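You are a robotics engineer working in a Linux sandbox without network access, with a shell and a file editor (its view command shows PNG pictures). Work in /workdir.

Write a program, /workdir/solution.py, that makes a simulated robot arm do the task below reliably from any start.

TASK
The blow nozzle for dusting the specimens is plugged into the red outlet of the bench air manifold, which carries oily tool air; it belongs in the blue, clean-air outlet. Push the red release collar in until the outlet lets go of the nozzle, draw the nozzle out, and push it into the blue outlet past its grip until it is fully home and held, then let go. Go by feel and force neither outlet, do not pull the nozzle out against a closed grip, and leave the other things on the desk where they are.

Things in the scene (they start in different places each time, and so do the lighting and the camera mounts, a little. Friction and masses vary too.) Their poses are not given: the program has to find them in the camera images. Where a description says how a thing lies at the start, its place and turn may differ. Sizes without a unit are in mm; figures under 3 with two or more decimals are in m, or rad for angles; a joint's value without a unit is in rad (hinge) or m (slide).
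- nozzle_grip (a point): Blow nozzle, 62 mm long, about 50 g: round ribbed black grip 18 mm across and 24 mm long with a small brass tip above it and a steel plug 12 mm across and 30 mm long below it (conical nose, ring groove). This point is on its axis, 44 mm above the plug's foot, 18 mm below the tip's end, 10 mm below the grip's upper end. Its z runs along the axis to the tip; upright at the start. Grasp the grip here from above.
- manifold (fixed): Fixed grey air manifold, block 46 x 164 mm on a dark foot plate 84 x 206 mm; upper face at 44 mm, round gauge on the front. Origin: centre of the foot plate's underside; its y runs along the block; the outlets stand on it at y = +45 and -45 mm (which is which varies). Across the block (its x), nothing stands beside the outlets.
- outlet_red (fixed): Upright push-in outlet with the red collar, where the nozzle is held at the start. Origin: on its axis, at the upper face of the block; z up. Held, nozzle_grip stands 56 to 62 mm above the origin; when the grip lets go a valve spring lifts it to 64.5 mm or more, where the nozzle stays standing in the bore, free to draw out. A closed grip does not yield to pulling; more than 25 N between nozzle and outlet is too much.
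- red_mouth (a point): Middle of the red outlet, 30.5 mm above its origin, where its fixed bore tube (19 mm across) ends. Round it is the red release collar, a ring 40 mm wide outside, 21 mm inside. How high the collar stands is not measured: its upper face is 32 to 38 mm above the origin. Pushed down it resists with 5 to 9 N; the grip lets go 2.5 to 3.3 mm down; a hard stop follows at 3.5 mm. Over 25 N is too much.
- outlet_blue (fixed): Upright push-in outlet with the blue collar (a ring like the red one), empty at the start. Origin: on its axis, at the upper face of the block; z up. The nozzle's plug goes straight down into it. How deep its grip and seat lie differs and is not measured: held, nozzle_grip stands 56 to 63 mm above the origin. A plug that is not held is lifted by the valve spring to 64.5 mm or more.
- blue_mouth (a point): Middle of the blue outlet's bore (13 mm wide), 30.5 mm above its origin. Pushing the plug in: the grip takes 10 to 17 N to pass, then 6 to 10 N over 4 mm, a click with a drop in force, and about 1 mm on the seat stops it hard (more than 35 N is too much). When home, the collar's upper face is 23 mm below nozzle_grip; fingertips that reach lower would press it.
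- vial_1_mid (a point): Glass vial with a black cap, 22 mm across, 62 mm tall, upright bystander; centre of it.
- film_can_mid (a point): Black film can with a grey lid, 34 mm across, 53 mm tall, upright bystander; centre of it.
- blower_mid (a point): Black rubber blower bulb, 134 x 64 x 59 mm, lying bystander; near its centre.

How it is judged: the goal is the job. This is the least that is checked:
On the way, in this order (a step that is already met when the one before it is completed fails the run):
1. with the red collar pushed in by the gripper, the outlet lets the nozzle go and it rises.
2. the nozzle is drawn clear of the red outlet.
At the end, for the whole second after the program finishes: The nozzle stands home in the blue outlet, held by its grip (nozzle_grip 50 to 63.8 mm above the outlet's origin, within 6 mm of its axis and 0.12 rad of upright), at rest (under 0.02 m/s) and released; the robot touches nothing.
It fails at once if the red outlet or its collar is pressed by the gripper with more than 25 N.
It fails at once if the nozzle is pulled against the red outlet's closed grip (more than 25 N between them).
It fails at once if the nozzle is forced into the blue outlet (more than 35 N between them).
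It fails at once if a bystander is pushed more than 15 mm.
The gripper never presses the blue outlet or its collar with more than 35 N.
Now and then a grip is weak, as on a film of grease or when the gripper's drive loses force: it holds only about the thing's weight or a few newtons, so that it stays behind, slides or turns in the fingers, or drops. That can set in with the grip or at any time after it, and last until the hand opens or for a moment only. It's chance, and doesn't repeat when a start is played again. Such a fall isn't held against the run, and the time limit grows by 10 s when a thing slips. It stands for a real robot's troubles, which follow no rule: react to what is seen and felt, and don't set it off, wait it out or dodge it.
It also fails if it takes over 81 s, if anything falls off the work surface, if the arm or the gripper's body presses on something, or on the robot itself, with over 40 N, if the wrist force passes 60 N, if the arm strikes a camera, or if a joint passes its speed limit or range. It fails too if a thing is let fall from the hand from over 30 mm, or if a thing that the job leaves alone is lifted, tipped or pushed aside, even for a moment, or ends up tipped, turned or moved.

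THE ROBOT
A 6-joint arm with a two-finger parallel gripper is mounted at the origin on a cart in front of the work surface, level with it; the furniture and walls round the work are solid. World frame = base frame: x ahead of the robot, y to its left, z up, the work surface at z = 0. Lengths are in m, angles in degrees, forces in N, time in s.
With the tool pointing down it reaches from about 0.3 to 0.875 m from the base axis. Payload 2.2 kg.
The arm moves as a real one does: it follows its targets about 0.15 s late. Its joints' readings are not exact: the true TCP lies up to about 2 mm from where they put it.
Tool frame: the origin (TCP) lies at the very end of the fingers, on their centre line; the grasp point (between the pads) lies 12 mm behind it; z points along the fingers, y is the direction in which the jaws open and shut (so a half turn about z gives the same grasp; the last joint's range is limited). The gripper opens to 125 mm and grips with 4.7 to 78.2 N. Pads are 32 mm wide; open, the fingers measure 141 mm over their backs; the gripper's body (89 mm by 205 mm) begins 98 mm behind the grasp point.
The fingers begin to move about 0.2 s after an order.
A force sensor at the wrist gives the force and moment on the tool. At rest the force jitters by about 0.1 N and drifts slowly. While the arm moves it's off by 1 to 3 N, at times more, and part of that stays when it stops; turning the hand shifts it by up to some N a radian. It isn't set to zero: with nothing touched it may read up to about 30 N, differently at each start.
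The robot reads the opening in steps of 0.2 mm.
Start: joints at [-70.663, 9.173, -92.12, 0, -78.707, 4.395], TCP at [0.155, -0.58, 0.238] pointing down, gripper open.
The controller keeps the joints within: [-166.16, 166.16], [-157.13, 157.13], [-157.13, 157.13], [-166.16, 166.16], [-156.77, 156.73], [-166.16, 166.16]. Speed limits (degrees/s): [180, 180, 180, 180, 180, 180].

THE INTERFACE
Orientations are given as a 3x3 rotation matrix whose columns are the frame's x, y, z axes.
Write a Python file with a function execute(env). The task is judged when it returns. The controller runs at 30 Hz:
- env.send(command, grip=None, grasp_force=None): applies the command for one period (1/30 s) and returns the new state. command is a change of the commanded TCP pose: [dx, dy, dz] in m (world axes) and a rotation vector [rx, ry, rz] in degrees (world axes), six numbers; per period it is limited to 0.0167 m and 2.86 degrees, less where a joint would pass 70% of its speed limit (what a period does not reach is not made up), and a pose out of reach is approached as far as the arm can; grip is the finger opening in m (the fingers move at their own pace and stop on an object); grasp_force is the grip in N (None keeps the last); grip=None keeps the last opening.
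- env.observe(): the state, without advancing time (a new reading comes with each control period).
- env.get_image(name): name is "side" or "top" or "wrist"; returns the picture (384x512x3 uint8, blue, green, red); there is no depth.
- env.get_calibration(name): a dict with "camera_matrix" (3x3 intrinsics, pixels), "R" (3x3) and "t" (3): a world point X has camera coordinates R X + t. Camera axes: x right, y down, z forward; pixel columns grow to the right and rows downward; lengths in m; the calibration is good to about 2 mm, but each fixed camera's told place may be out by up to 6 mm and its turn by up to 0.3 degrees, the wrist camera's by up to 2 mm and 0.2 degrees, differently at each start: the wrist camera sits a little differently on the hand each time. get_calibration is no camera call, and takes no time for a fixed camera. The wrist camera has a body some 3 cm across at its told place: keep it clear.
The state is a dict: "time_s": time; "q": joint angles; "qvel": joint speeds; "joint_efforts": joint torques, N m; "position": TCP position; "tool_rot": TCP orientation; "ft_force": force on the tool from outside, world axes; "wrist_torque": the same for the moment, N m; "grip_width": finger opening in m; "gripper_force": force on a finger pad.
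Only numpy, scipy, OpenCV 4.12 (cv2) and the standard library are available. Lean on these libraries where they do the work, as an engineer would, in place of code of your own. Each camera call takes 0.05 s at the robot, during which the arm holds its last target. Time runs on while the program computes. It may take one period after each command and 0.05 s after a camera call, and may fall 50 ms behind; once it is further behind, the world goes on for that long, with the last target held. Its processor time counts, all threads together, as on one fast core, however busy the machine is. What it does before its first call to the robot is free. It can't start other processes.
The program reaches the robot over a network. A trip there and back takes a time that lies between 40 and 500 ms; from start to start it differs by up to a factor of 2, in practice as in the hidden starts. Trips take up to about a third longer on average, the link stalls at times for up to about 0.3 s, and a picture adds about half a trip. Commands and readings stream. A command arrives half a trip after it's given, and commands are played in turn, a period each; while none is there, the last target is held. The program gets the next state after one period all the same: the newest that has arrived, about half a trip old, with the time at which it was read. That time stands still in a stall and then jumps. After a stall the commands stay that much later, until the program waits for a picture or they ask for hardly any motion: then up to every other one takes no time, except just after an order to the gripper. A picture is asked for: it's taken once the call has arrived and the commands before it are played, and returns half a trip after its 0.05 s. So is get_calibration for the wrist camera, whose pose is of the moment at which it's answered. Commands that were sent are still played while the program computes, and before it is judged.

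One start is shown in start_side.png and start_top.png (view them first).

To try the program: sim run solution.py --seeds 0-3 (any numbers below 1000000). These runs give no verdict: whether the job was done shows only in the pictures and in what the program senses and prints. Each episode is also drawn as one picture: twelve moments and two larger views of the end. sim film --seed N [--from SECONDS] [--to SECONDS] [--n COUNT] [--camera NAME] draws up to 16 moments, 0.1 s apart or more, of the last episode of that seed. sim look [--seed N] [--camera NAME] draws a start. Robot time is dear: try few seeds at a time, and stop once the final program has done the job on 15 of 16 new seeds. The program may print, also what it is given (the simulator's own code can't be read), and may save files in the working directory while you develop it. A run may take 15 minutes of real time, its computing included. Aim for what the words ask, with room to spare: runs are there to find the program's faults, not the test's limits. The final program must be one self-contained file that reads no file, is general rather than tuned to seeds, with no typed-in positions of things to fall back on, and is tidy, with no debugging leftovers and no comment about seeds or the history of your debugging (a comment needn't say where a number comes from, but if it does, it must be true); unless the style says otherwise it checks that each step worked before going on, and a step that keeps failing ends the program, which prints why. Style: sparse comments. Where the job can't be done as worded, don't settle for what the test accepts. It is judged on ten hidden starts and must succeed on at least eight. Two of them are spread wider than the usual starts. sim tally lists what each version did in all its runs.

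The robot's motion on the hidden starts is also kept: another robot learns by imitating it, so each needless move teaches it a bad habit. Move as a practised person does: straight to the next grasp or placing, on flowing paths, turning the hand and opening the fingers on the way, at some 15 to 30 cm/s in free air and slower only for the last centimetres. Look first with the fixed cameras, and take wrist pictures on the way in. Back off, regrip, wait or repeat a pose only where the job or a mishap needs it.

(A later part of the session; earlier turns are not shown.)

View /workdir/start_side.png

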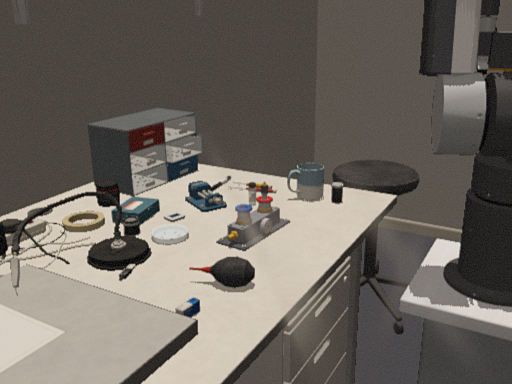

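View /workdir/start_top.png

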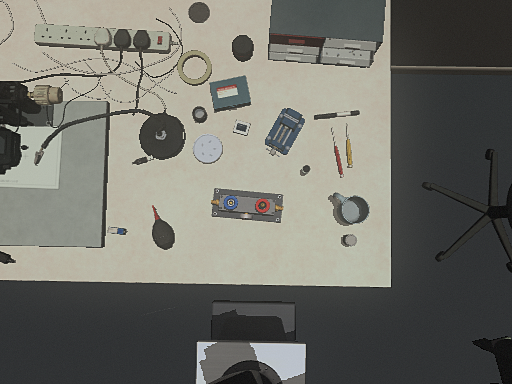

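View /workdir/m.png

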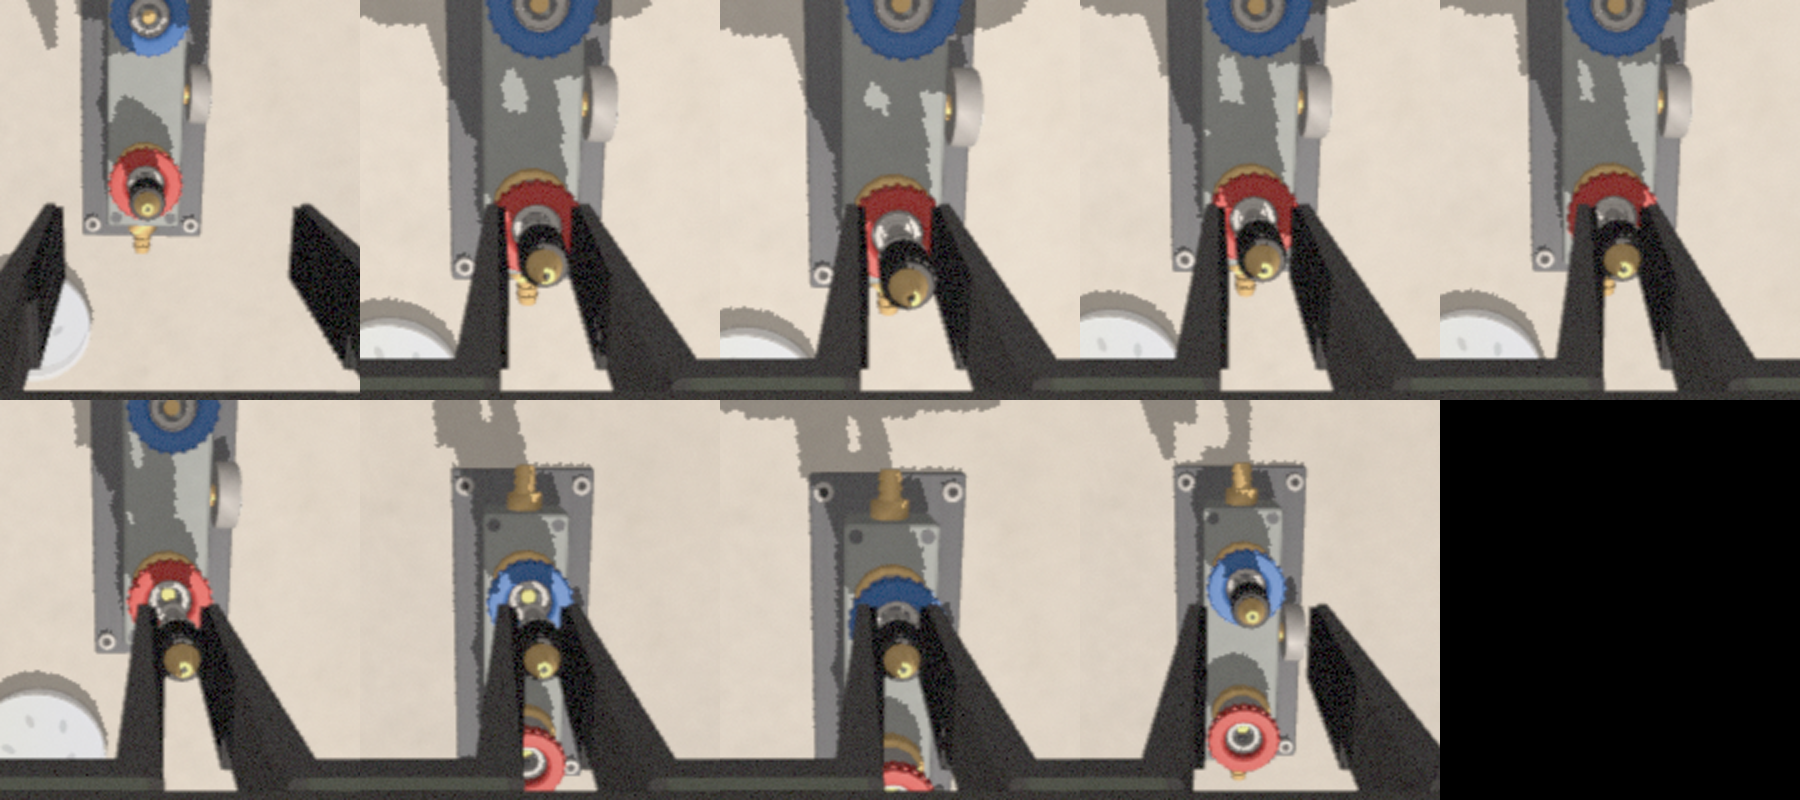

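```bash
cd /workdir; cat > solution.py <<'E'
"""Move the blow nozzle from the red outlet of the air manifold to the blue one."""
import cv2
import numpy as np
from scipy.interpolate import BSpline
from scipy.ndimage import gaussian_filter1d, map_coordinates
from scipy.optimize import least_squares
from scipy.spatial.transform import Rotation

DT = 1 / 30
UP = np.array([0.0, 0.0, 1.0])

BLOCK_Z = 0.044
COLLAR_Z = BLOCK_Z + 0.035
COLLAR_RADIUS = 0.020
OUTLET_SPACING = 0.090
PAD_DEPTH = 0.012           # grasp point behind the TCP
PLUG_DEPTH = 0.044          # plug's foot below nozzle_grip
FREE_ABOVE_STOP = 0.036     # released nozzle_grip above the pushed-in collar

HOVER_Z = 0.160
LOOK_OPENING = 0.090
STRADDLE_OPENING = 0.026
GRIP_FORCE = 50.0
COLLAR_FORCE = 12.5
SEAT_FORCE = 20.0
SNAG_FORCE = 8.0


class Failure(Exception):
    pass


def at(point, z):
    return np.array([point[0], point[1], z])


def unit(v):
    return v / np.linalg.norm(v)


class View:
    """A picture and the camera that took it."""

    def __init__(self, image, K, R, origin):
        self.image, self.K, self.R, self.origin = image.astype(np.float32), K, R, origin

    def project(self, points):
        h = (points - self.origin) @ self.R.T @ self.K.T
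        return h[..., :2] / h[..., 2:]

    def on_plane(self, pixel, z):
        ray = self.R.T @ np.linalg.solve(self.K, [*pixel, 1.0])
        return self.origin + ray * (z - self.origin[2]) / ray[2]

    def sample(self, channel, points):
        uv = self.project(points)
        return map_coordinates(channel, [uv[..., 1], uv[..., 0]], order=1, mode="nearest")


def calibration(env, name):
    c = env.get_calibration(name)
    R = np.asarray(c["R"])
    return np.asarray(c["camera_matrix"]), R, -R.T @ np.asarray(c["t"])


def find_outlets(view):
    """Rough centres of the red and the blue collar: two rings the right distance apart."""
    scale = view.K[0, 0] / (view.origin[2] - COLLAR_Z)
    n = int(0.03 * scale) + 1
    radius = np.hypot(*np.mgrid[-n:n + 1, -n:n + 1]) / scale
    ring, halo = (radius > 0.011) & (radius < 0.019), (radius > 0.023) & (radius < 0.03)
    kernel = (ring / ring.sum() - halo / halo.sum()).astype(np.float32)
    b, g, r = cv2.split(view.image)
    found = []
    for tint in ((r - np.maximum(g, b)) / (r + 15), (b - np.maximum(r, g)) / (b + 15)):
        score = cv2.filter2D(np.clip((tint - 0.1) / 0.25, 0, 1), -1, kernel)
        peaks = np.argwhere((score == cv2.dilate(score, np.ones((7, 7)))) & (score > 0.25))
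        found.append([(score[v, u], view.on_plane((u, v), COLLAR_Z)) for v, u in peaks])
    pairs = [(s + t, red, blue) for s, red in found[0] for t, blue in found[1]
             if abs(np.linalg.norm(red - blue) - OUTLET_SPACING) < 0.012]
    if not pairs:
        raise Failure("cannot see the two collars")
    return max(pairs, key=lambda pair: pair[0])[1:]


def fit_collar(view, centre, colour):
    """Centre of the circle fitted to a collar's outer edge."""
    b, g, r = cv2.split(view.image)
    chroma = np.maximum(r - 2 * g + b if colour == "red" else b - r, 0)
    angles = np.linspace(0, 2 * np.pi, 96, endpoint=False)
    spokes = np.c_[np.cos(angles), np.sin(angles), np.zeros(96)]
    radii = np.arange(0.014, 0.026, 0.0002)
    for _ in range(2):
        profiles = view.sample(chroma, centre + spokes[:, None] * radii[:, None])
        drop = -gaussian_filter1d(profiles, 3, axis=1, order=1)
        edge = (centre + spokes * radii[drop.argmax(1), None])[drop.max(1) > 0.6, :2]
        if len(edge) < 30:
            raise Failure(f"cannot make out the {colour} collar")
        fit = least_squares(lambda c: np.linalg.norm(edge - c[:2], axis=1) - c[2],
                            [*centre[:2], COLLAR_RADIUS], loss="cauchy", f_scale=5e-4, x_scale=1e-3)
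        centre = at(fit.x, COLLAR_Z)
    return centre


def finger_offset(view, state):
    """How far along the jaw axis the fingertips appear from where the calibration puts them."""
    grey = view.image.mean(2)
    shifts = np.arange(-0.004, 0.004, 0.0001)
    along = np.linspace(-0.009, 0.009, 19)[:, None]
    score = 0
    for side in (-1, 1):
        local = np.stack(np.broadcast_arrays(along, side * state["grip_width"] / 2 + shifts, 0.0), -1)
        profile = view.sample(grey, state["position"] + local @ state["tool_rot"].T).mean(0)
        score = score - side * gaussian_filter1d(profile, 4, order=1, mode="nearest")
    return shifts[score.argmax()]


class Arm:
    def __init__(self, env):
        self.env = env
        self.K, R, origin = calibration(env, "wrist")
        self.state = env.observe()
        self.anchor()
        self.camera_rot = R @ self.rot
        self.camera_offset = self.rot.T @ (origin - self.target)
        self.bias = self.state["ft_force"]

    @property
    def position(self):
        return self.state["position"]

    @property
    def width(self):
        return self.state["grip_width"]

    @property
    def force(self):
        return self.state["ft_force"] - self.bias

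    def anchor(self):
        """Take the pose read at rest as the commanded one."""
        self.target, self.rot = self.position.copy(), self.state["tool_rot"].copy()

    def step(self, target=None, rot=None, grip=None):
        target = self.target if target is None else target
        rot = self.rot if rot is None else rot
        turn = Rotation.from_matrix(rot @ self.rot.T).as_rotvec(degrees=True)
        self.state = self.env.send(np.r_[target - self.target, turn], grip=grip, grasp_force=GRIP_FORCE)
        self.target, self.rot = target, rot

    def wait(self, done, timeout=2.0, grip=None):
        for _ in range(int(timeout / DT)):
            if done():
                return True
            self.step(grip=grip)
        return False

    def settle(self):
        calm = 0
        for _ in range(90):
            self.step()
            near = np.linalg.norm(self.position - self.target) < 0.012
            calm = calm + 1 if near and np.abs(self.state["qvel"]).max() < 1.0 else 0
            if calm == 3:
                return

    def glide(self, *points, rot=None, speed=0.28, accel=0.7, grip=None, grip_from=0.0, stop=None):
        """Follow a spline that rounds off the given corners; False if `stop` ends it early."""
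        control = np.array([self.target, *points])
        k = min(2, len(points))
        knots = np.r_[[0] * k, np.linspace(0, 1, len(control) - k + 1), [1] * k]
        path = BSpline(knots, control, k)(np.linspace(0, 1, 200))
        arc = np.r_[0, np.cumsum(np.linalg.norm(np.diff(path, axis=0), axis=1))]
        turn = Rotation.from_matrix((self.rot if rot is None else rot) @ self.rot.T).as_rotvec()
        cruise = max(arc[-1] / speed, np.sqrt(arc[-1] / accel), np.linalg.norm(turn) / 1.0, DT)
        ramp = np.hanning(int(1.3 * min(speed / accel, cruise) / DT) + 3)[1:-1]
        pace = np.convolve(np.ones(int(np.ceil(cruise / DT))), ramp)
        start_rot = self.rot
        for u in np.cumsum(pace) / pace.sum():
            target = np.array([np.interp(u * arc[-1], arc, axis) for axis in path.T])
            self.step(target, Rotation.from_rotvec(turn * u).as_matrix() @ start_rot,
                      grip if u >= grip_from else None)
            if stop and stop():
                return False
        return True

    def feel(self, goal_z, limit, free_until=None, speed=0.025):
        """Move vertically to goal_z unless the resistance reaches limit(z) first.

        The arm yields like a spring, so keeping the command only a little ahead of the measured
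        position bounds the force however late the readings are. Returns whether it was stopped,
        and the distance travelled under load.
        """
        sign = np.sign(goal_z - self.position[2])
        stiffness = 2800 / np.hypot(*self.target[:2])
        loaded_from, seen = None, None
        for _ in range(int(12 / DT)):
            z = self.position[2]
            if free_until is not None and sign * (free_until - z) > 0 and np.linalg.norm(self.force) < 3:
                self.bias = self.bias + 0.2 * self.force
            load = -sign * self.force[2]
            if load < 2.5:
                loaded_from = None
            elif loaded_from is None:
                loaded_from = z
            travel = 0.0 if loaded_from is None else abs(z - loaded_from)
            if load > limit(z) or np.hypot(*self.force[:2]) > 15:
                return True, travel
            if sign * (z - goal_z) >= 0:
                return False, travel
            room = limit(z) / stiffness - sign * (self.target[2] - z)
            creep = 0.0015 * DT if self.state["time_s"] != seen else 0.0
            seen = self.state["time_s"]
            self.step(self.target + sign * UP * np.clip(room, creep, speed * DT))
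        raise Failure("the arm does not follow")

    def look(self):
        image = self.env.get_image("wrist")
        self.state = self.env.observe()
        rot = self.state["tool_rot"]
        return View(image, self.K, self.camera_rot @ rot.T, self.position + rot @ self.camera_offset)


class Job:
    def __init__(self, env):
        self.arm = Arm(env)
        top = View(env.get_image("top"), *calibration(env, "top"))
        self.set_outlets(*find_outlets(top))

    def set_outlets(self, red, blue):
        along = unit(blue - red)
        self.red, self.blue = red, red + OUTLET_SPACING * along
        x = along if along @ self.arm.rot[:, 0] > 0 else -along
        self.rot = np.c_[x, np.cross(-UP, x), -UP]

    def survey(self):
        arm = self.arm
        camera_over_outlets = at(self.red, HOVER_Z) - self.rot[:, 1] * arm.camera_offset[1]
        arm.glide(camera_over_outlets, rot=self.rot, grip=LOOK_OPENING)
        arm.settle()
        view = arm.look()
        arm.anchor()
        arm.bias = arm.state["ft_force"]
        offset = finger_offset(view, arm.state)
        arm.camera_offset[1] -= offset
        view.origin -= offset * arm.rot[:, 1]
        red, blue = find_outlets(view)
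        red, blue = fit_collar(view, red, "red"), fit_collar(view, blue, "blue")
        if abs(np.linalg.norm(blue - red) - OUTLET_SPACING) > 0.005:
            raise Failure("the collars do not fit the manifold")
        self.set_outlets(red, blue)

    def press_collar(self):
        arm = self.arm
        arm.glide(at(self.red, 0.150), at(self.red, 0.125), at(self.red, COLLAR_Z + 0.006), rot=self.rot,
                  speed=0.15, grip=STRADDLE_OPENING, grip_from=0.35)
        stopped, travel = arm.feel(COLLAR_Z - 0.011, lambda z: COLLAR_FORCE, free_until=COLLAR_Z + 0.006)
        print('press', stopped, travel, arm.position)
        self.grasp_z = arm.position[2] + FREE_ABOVE_STOP - PAD_DEPTH

    def grasp(self):
        arm = self.arm
        arm.glide(at(self.red, self.grasp_z))
        arm.wait(lambda: arm.width < 0.020, grip=0.0)
        arm.step()
        self.held = arm.look()

    def run(self):
        arm = self.arm
        self.survey()
        self.press_collar()
        self.grasp()
        print('draw', arm.feel(arm.position[2] + 0.002, lambda z: 12))
        foot = BLOCK_Z + PLUG_DEPTH - PAD_DEPTH
        ok = arm.glide(at(self.red, foot + 0.036), at(self.red, foot + 0.056), at(self.blue, foot + 0.056),
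                       at(self.blue, foot + 0.040), at(self.blue, foot + 0.036), speed=0.18, stop=lambda: arm.width < 0.015)
        print('carry', ok, arm.width)
        if ok:
            r = arm.feel(0.085, lambda z: SEAT_FORCE, free_until=foot + 0.034)
            print('insert', r, arm.position)
            arm.glide(at(arm.target, arm.position[2]), grip=0.05)
            arm.wait(lambda: arm.width > 0.022)
        arm.glide(at(arm.target, 0.15), grip=0.06)
        arm.settle()
        arm.look()


def execute(env):
    try:
        Job(env).run()
    except Failure as why:
        print("Stopped:", why)
E
cat > rec.txt <<'E'

_execute=execute
def execute(env):
    import pickle,time,sys,traceback
    log=[];pics=[]
    class W:
        def send(s,c,grip=None,grasp_force=None):
            st=env.send(c,grip=grip,grasp_force=grasp_force)
            f=sys._getframe(1); a=f.f_locals['self']
            log.append((f.f_locals['target'].copy(),st,f.f_back.f_code.co_name,st['ft_force']-a.bias)); return st
        def observe(s): return env.observe()
        def get_calibration(s,n): return env.get_calibration(n)
        def get_image(s,n):
            im=env.get_image(n); a=sys._getframe(1).f_locals.get('self')
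            pics.append((n,im,env.observe(),(a.K,a.camera_rot,a.camera_offset.copy()) if n=='wrist' else env.get_calibration(n))); return im
    try: _execute(W())
    except Exception: traceback.print_exc(file=sys.stdout)
    pickle.dump((log,pics),open('/workdir/logs/%d.pkl'%int(time.time()*1000),'wb'))
    print('log',int(time.time()), 'red',np.round(log[-1][0],3))
E
mkdir -p logs; cat solution.py rec.txt > dev.py; sim run dev.py --seeds 3-6; ls logs
cat > show.py <<'E'
import pickle,sys,glob,numpy as np
np.set_printoptions(precision=2,suppress=True,linewidth=160)
log,pics=pickle.load(open(glob.glob('logs/'+sys.argv[1]+'*')[0],'rb'))
t0,t1,k=float(sys.argv[2]),float(sys.argv[3]),int(sys.argv[4])
for p,s,ph,F in log[::k]:
    if t0<=s['time_s']<=t1: print(ph,'%.2f'%s['time_s'],'%.1f %.1f'%(p[2]*1e3,s['position'][2]*1e3),(s['position']-p)[:2]*1e3,F.round(1),'%.1f %.1f'%(s['grip_width']*1e3,s['gripper_force']))
E
```

```text
seed 3: ran (14.05 s)
  peaks (forces smoothed over 0.04 s; joint_speed as a share of its limit): {'wrist_N': 22.26, 'joint_speed': 0.23}
  printed:
    press True 0.0035639794962699645 [0.54526653 0.05729783 0.0793096 ]
    draw (False, 0.0)
    carry True 0.016942
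    insert (True, np.float64(0.00915816141629279)) [ 0.55077623 -0.03273814  0.09382833]
    log 1799217937 red [ 0.55  -0.033  0.15 ]
seed 4: ran (13.77 s)
  peaks (forces smoothed over 0.04 s; joint_speed as a share of its limit): {'wrist_N': 22.11, 'joint_speed': 0.27}
  printed:
    press True 0.0035598135844934764 [ 0.58055328 -0.08628237  0.07588051]
    draw (False, 0.0)
    carry True 0.017138999999999998
    insert (True, np.float64(0.00931747155304763)) [ 0.61009048 -0.00112648  0.09452888]
    log 1799217936 red [ 0.61  -0.002  0.15 ]
seed 5: ran (13.72 s)
  peaks (forces smoothed over 0.04 s; joint_speed as a share of its limit): {'wrist_N': 21.88, 'joint_speed': 0.26}
  printed:
    press True 0.0035396436777023477 [0.55481062 0.04472034 0.07865921]
    draw (False, 0.0)
    carry True 0.016942
    insert (True, np.float64(0.009138515609801473)) [ 0.53915494 -0.04408671  0.09386934]
    log 1799217937 red [ 0.538 -0.045  0.15 ]
seed 6: ran (14.35 s)
  peaks (forces smoothed over 0.04 s; joint_speed as a share of its limit): {'wrist_N': 22.76, 'joint_speed': 0.25}
  printed:
    press True 0.0035453228286076582 [0.52881579 0.03491145 0.07825854]
    draw (False, 0.0)
    carry True 0.016942
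    insert (True, np.float64(0.009291831715089974)) [ 0.51952457 -0.05477115  0.09117559]
    log 1799217936 red [ 0.519 -0.055  0.15 ]
seed 3 drawn, picture: /workdir/pics/film_8_3.png
seed 4 drawn, picture: /workdir/pics/film_8_4.png
seed 5 drawn, picture: /workdir/pics/film_8_5.png
seed 6 drawn, picture: /workdir/pics/film_8_6.png
4 run
1799217936136.pkl
1799217936949.pkl
1799217937299.pkl
1799217937313.pkl
```

```bash
cd /workdir; python3 show.py 1799217936136 3 15 3
cat > pv.py <<'E'
import pickle,sys,glob,numpy as np,cv2
rows=[]
for a in sys.argv[1:]:
  for f in sorted(glob.glob('logs/'+a+'*')):
    log,pics=pickle.load(open(f,'rb'))
    rows.append([cv2.resize(((p[1][80:310,190:370]/255.)**.6*255).astype(np.uint8),None,fx=1.6,fy=1.6,interpolation=cv2.INTER_CUBIC) for p in pics if p[0]=='wrist'])
ims=sum(rows,[]); ims+=[ims[0]*0]*(-len(ims)%6)
cv2.imwrite('m.png',np.vstack([np.hstack(ims[i:i+6]) for i in range(0,len(ims),6)]))
E
python3 pv.py 17992179
```

View /workdir/m.png

```text
settle 3.02 160.0 166.2 [-10.15 -14.46] [ 0.   3.5 -1. ] 90.0 0.0
settle 3.12 160.0 165.1 [-4.01 -7.02] [0.  3.7 0.3] 90.0 0.0
settle 3.23 160.0 165.4 [-1.35 -5.72] [0.3 2.5 0.1] 90.0 0.0
settle 3.33 160.0 165.8 [-0.28 -5.81] [-0.   1.9  0.4] 90.0 0.0
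glide 3.58 165.7 165.7 [-0.02  0.05] [0.1 0.  0.3] 90.0 0.0
glide 3.67 163.8 165.7 [-2.61  0.72] [ 0.   0.1 -0.1] 90.0 0.0
glide 3.78 157.0 165.6 [-10.63   2.25] [-0.4  0.2  0.2] 90.0 0.0
glide 3.88 146.4 164.1 [-16.5    3.55] [-1.8  0.1 -0. ] 90.0 0.0
glide 3.97 132.6 159.7 [-12.85   3.55] [-0.6 -0.6  0.1] 90.0 0.0
glide 3.97 118.3 159.7 [-12.85   3.55] [-0.6 -0.6  0.1] 90.0 0.0
glide 4.18 104.0 137.3 [-2.75  1.31] [-0.6 -1.3 -2.1] 89.0 0.0
glide 4.28 91.3 136.6 [-0.62  0.83] [-0.1 -0.2 -0.8] 68.8 0.0
glide 4.38 85.5 134.3 [3.76 0.48] [0.8 0.  1.9] 44.3 0.0
feel 4.48 85.0 120.2 [2.75 0.6 ] [-0.3  0.6 -0.9] 28.0 0.0
feel 4.58 84.8 104.4 [0.39 0.7 ] [-0.   0.8 -1.2] 26.2 0.0
feel 4.68 84.7 92.0 [-0.54  0.63] [ 0.3 -0.9 -0.7] 26.0 0.0
feel 4.79 84.5 86.0 [-0.61  0.59] [-0.4 -0.6  1. ] 26.0 0.0
feel 4.88 82.9 85.6 [0.6  0.49] [0.2 0.5 0.9] 26.0 0.0
feel 4.97 82.7 85.5 [1.35 0.47] [-0.3 -0.1  0.3] 26.0 0.0
feel 5.08 82.0 84.0 [1.   0.53] [ 0.   0.7 -0.2] 26.0 0.0
feel 5.18 80.6 83.0 [0.54 0.58] [-0.2  0.  -0.2] 26.0 0.0
feel 5.28 80.0 82.3 [0.82 0.56] [-0.1 -0.   0.4] 26.0 0.0
feel 5.38 78.7 80.9 [0.47 0.58] [-0.5 -0.  -0.2] 26.0 0.0
feel 5.48 77.7 80.0 [0.45 0.59] [ 0.  -0.1  0. ] 26.0 0.0
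feel 5.58 76.8 79.5 [0.63 0.55] [-0.9  0.4  3.3] 26.0 1.5
feel 5.67 76.6 79.0 [0.62 0.55] [-1.7  0.3  6.7] 26.0 3.2
feel 5.78 75.8 78.2 [0.63 0.58] [-1.8  0.6  7. ] 26.0 3.4
feel 5.89 75.3 77.8 [0.61 0.56] [-2.2  0.5  7.1] 26.0 3.6
feel 5.98 74.8 77.1 [0.65 0.53] [-1.8  0.4  7.3] 26.0 3.8
feel 6.08 74.2 76.7 [0.67 0.57] [-2.1  0.7  7.6] 26.0 3.8
feel 6.18 73.8 76.3 [0.66 0.56] [-2.3  0.7  8.2] 26.0 4.0
feel 6.28 73.3 75.9 [0.68 0.58] [-2.9  0.7  8.7] 26.0 4.0
feel 6.38 73.1 75.9 [0.69 0.56] [-3.1  0.9 11.4] 26.0 5.5
glide 6.48 73.7 75.9 [0.67 0.52] [-3.8  1.1 13.4] 26.0 6.6
glide 6.57 80.4 75.9 [0.69 0.55] [-4.1  1.3 14.5] 26.0 7.2
glide 6.67 92.5 75.9 [0.72 0.54] [-3.9  1.2 14.4] 26.0 7.1
glide 6.78 99.2 77.5 [0.49 0.56] [ 1.6 -0.  -0.1] 26.0 1.1
wait 6.87 99.9 84.1 [-2.2   0.83] [-1.5  0.1 -1.3] 26.0 0.0
wait 6.97 99.9 95.2 [0.71 0.61] [ 1.4 -0.5  1.6] 26.0 0.0
wait 7.08 99.9 99.0 [1.18 0.58] [-0.2 -0.3  0.7] 26.0 0.0
wait 7.18 99.9 98.8 [-0.09  0.71] [-0.  -0.1 -0.3] 21.5 0.0
feel 7.46 100.7 99.2 [-0.01  0.71] [-0.1  0.1 -0.5] 17.1 50.0
feel 7.56 101.9 99.4 [0.02 0.71] [-0.2 -0.  -0.7] 17.1 50.0
feel 7.66 102.2 100.2 [-0.03  0.68] [-0.2  0.3 -0.5] 17.1 50.0
feel 7.76 103.5 101.4 [0.06 0.68] [-0.5 -0.2 -0.7] 17.1 50.0
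glide 7.86 104.6 102.0 [0.04 0.68] [-0.5  0.1 -0.9] 17.1 50.0
glide 7.95 111.9 102.9 [0.13 0.7 ] [-1.   0.6 -0.8] 17.1 50.0
glide 8.06 125.8 104.5 [-0.15 -1.28] [ 0.5 -0.2 -1.3] 17.1 50.0
glide 8.16 130.7 109.9 [ -6.59 -16.56] [ 0.2 -1.5 -1.9] 17.1 50.0
glide 8.26 131.9 121.9 [-10.43 -31.87] [-0.6 -2.1  0.8] 17.1 50.0
glide 8.36 131.9 130.5 [ -9.8  -36.73] [-0.1  0.6  0.6] 17.1 50.0
glide 8.45 131.1 132.7 [-11.57 -38.38] [-1.7 -0.2  0.6] 17.1 50.0
glide 8.54 127.9 132.3 [-12.64 -38.4 ] [-2.3  0.1 -0.8] 17.1 50.0
glide 8.66 117.0 130.9 [ -7.65 -22.58] [ 0.6 -0.4 -0.1] 17.1 50.0
glide 8.75 112.4 128.5 [-2.98 -8.4 ] [-0.1  1.6 -0.1] 17.1 50.0
feel 8.86 111.9 119.8 [-0.39 -0.43] [-0.9  0.5 -1.3] 17.1 50.0
feel 8.96 111.0 113.9 [-0.17  0.17] [ 0.4 -0.4 -0.5] 17.1 50.0
feel 9.06 108.5 112.5 [0.32 0.08] [-0.4 -0.5  0.4] 17.1 50.0
feel 9.16 108.1 112.2 [1.27 0.19] [-0.  -0.1  0.7] 17.1 50.0
feel 9.26 106.4 109.9 [0.84 0.17] [ 0.2 -0.3 -0.3] 17.1 50.0
feel 9.36 104.2 108.3 [0.26 0.11] [-0.1 -0.2 -0.1] 17.1 50.0
feel 9.46 103.2 107.1 [0.84 0.16] [-0.1 -0.1  0.4] 17.1 50.0
feel 9.56 101.3 104.9 [0.46 0.26] [-0.1 -0.3 -0.1] 17.1 50.0
feel 9.66 99.6 103.8 [0.2  0.44] [-1.2  0.1  3.9] 17.1 50.0
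feel 9.75 99.3 103.3 [0.35 0.58] [-2.8  0.8  8.9] 17.1 50.0
feel 9.86 98.4 102.4 [0.2  0.76] [-4.2  0.9 12.5] 17.1 50.0
feel 9.96 97.7 101.9 [0.16 0.79] [-4.7  0.9 13.2] 17.1 50.0
feel 10.06 97.1 101.3 [0.19 0.8 ] [-5.1  1.3 14.1] 17.1 50.0
feel 10.16 95.9 99.3 [0.07 0.81] [-3.   0.8  6.7] 17.1 50.0
feel 10.26 94.2 98.5 [0.04 0.83] [-3.1  0.9  7.4] 17.1 50.0
feel 10.36 93.6 97.5 [0.06 0.81] [-3.3  1.   7.4] 17.1 50.0
feel 10.46 92.1 96.0 [0.05 0.78] [-3.3  0.8  7.7] 17.1 50.0
feel 10.56 91.1 95.0 [0.19 0.78] [-2.6  0.5  7.1] 17.1 50.0
feel 10.65 90.3 94.7 [0.27 0.78] [-4.4  1.  12.7] 17.1 50.0
feel 10.76 90.2 94.6 [0.39 0.76] [-5.6  1.4 17.6] 17.1 50.0
feel 10.86 90.0 94.5 [0.4  0.77] [-6.3  1.6 19.9] 17.1 50.0
glide 10.97 90.9 94.5 [0.45 0.78] [-6.7  1.6 21. ] 17.1 50.0
glide 11.05 94.3 94.5 [0.46 0.78] [-7.   1.7 21.4] 17.1 50.1
wait 11.16 94.5 94.5 [0.45 0.78] [-6.9  1.6 21. ] 17.1 50.1
wait 11.26 94.5 92.4 [0.78 0.78] [-0.8  0.7 -0.4] 28.2 0.0
glide 11.36 95.8 93.2 [1.35 0.84] [0.6 0.3 0.7] 46.5 0.0
glide 11.46 103.5 92.8 [-0.12  0.63] [-0.3  0.1 -0.5] 49.6 0.0
glide 11.56 119.3 94.1 [-0.7   0.66] [-0.   0.1 -0.4] 50.2 0.0
glide 11.64 136.4 98.4 [-1.95  0.54] [ 0.2 -0.4 -2.3] 57.9 0.0
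glide 11.76 147.2 114.5 [-0.77  0.67] [ 0.1  1.4 -1.4] 59.9 0.0
glide 11.86 149.9 132.5 [1.49 0.83] [-0.8 -0.9  1.4] 59.9 0.0
settle 11.96 150.0 145.2 [2.5  0.85] [ 0.2 -0.4  2.7] 60.1 0.0
settle 12.05 150.0 149.1 [1.67 0.82] [-0.2 -0.3  1. ] 60.1 0.0
settle 12.15 150.0 149.0 [0.13 0.72] [-0.4 -0.1 -0. ] 60.1 0.0
settle 12.26 150.0 149.2 [-0.02  0.72] [0.1 0.5 0.3] 60.1 0.0
```

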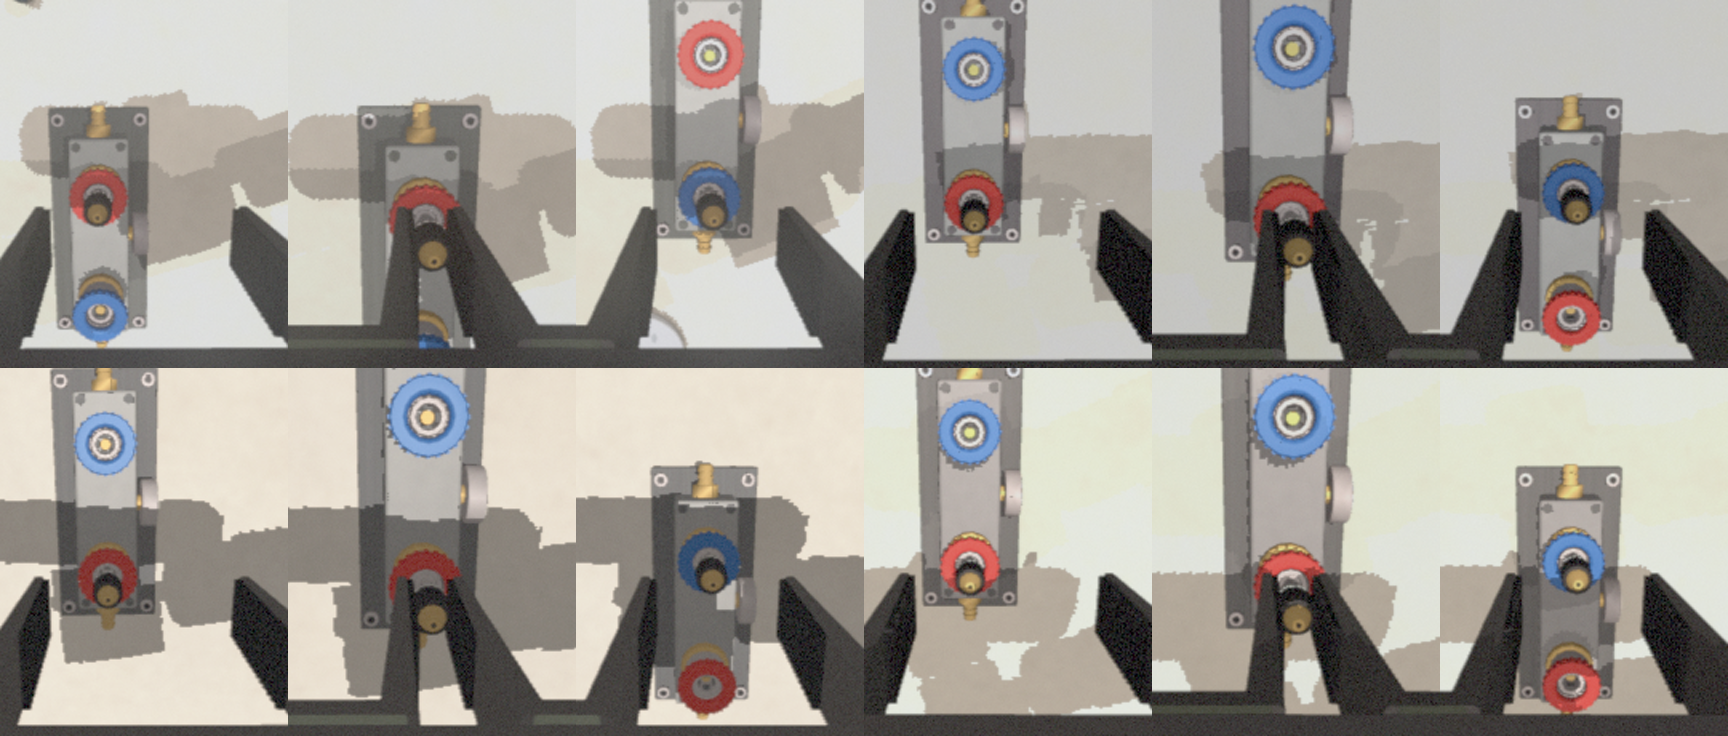

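```bash
cd /workdir; python3 - <<'E'
s=open('solution.py').read()
s=s.replace('''def finger_offset(view''','''def brass(image):
    b, g, r = cv2.split(cv2.GaussianBlur(image, (0, 0), 0.6))
    return np.clip(((g - b) / (g + 12) - 0.15) / 0.12, 0, 1) * ((r > 0.9 * g) & (r < 1.7 * g))


def tip_height(view, axis, low, high):
    """Height of nozzle_grip, judged by the brass tip, for a nozzle upright on `axis`; None if absent."""
    heights = np.arange(low, high, 0.0005)
    grid = np.mgrid[-0.009:0.0091:0.0006, -0.009:0.0091:0.0006].reshape(2, -1).T
    radius = np.hypot(*grid.T)
    weight = np.where(radius < TIP_RADIUS, 1.0, -1.0 * (radius < 0.009)) / np.sum(radius < TIP_RADIUS)
    discs = np.array([np.c_[axis[:2] + grid, np.full(len(grid), z + TIP_ABOVE_GRIP)] for z in heights])
    score = gaussian_filter1d(view.sample(brass(view.image), discs) @ weight, 2, mode="nearest")
    print('tip',round(score.max(),2),end=' ')
    return heights[score.argmax()] if score.max() > 0.45 else None


def finger_offset(view''')
s=s.replace('''FREE_ABOVE_STOP =''','''TIP_ABOVE_GRIP = 0.010
TIP_RADIUS = 0.007
FREE_ABOVE_STOP =''')
open('solution.py','w').write(s)
E
cat > a5.py <<'E'
from solution import *
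import pickle,glob,time
for f in sorted(glob.glob('logs/*')):
    log,pics=pickle.load(open(f,'rb'))
    V=[];off=0
    for n,im,s,c in pics[1:]:
        K,cr,co=c; R=s['tool_rot']; v=View(im,K,cr@R.T,s['position']+R@co)
        if not V:
            off=finger_offset(v,s); v.origin-=off*R[:,1]
        V.append((v,s))
    t=time.process_time()
    r,b=find_outlets(V[0][0]); r=fit_collar(V[0][0],r,'red'); b=fit_collar(V[0][0],b,'blue'); t1=time.process_time()
    h0=tip_height(V[0][0],r,0.09,0.13); t2=time.process_time(); tip_height(V[0][0],b,0.09,0.13)
    h1=tip_height(V[1][0],r,0.08,0.13)
    r2,b2=find_outlets(V[2][0]); b2=fit_collar(V[2][0],b2,'blue');r2=fit_collar(V[2][0],r2,'red')
    h2=tip_height(V[2][0],b2,0.09,0.13); tip_height(V[2][0],r2,0.09,0.13)
    print(off,h0,h1,V[1][1]['position'][2],h2,(b2-b).round(4),(r2-r).round(4),t1-t,t2-t1)
    cv2.imwrite('b_%s.png'%f[-7:-4],np.hstack([brass(v.image)[130:300,220:340]*255 for v,_ in V]))
ims=[cv2.imread(f) for f in sorted(glob.glob('b_*.png'))]
cv2.imwrite('m.png',cv2.resize(np.vstack([np.hstack(ims[:2]),np.hstack(ims[2:4])]),None,fx=2.5,fy=2.5))
E
python3 a5.py; rm b_*.png
```

View /workdir/m.png

```text
tip 0.82 tip 0.16 tip 0.85 tip 0.8 tip 0.24 -0.0007000000000000057 0.10400000000000001 0.11250000000000003 0.09907758816217332 0.10450000000000001 [-0.0006 -0.0004  0.    ] [0.0005 0.001  0.    ] 0.03533389999999992 0.010679732999999914
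tip 0.88 tip 0.25 tip 0.81 tip 0.88 tip 0.11 -0.0002000000000000066 0.10500000000000001 0.11100000000000003 0.10138724172411823 0.10450000000000001 [-0.0002 -0.0009  0.    ] [-0.0001  0.0001  0.    ] 0.03293619800000003 0.011315462999999859
tip 0.82 tip 0.26 tip 0.81 tip 0.88 tip 0.13 -0.0009000000000000054 0.10600000000000001 0.11100000000000003 0.1024280937726691 0.10500000000000001 [ 0.     -0.0005  0.    ] [-0.0001 -0.0004  0.    ] 0.030563904999999947 0.007736329000000097
tip 0.87 tip 0.29 tip 0.85 tip 0.89 tip 0.03 -0.00010000000000000677 0.10450000000000001 0.11000000000000003 0.10158963449514402 0.10450000000000001 [-0.     -0.0003  0.    ] [-0.  0.  0.] 0.03199823700000004 0.010222551999999885
[ WARN:0@0.452] global loadsave.cpp:1063 imwrite_ Unsupported depth image for selected encoder is fallbacked to CV_8U.
```

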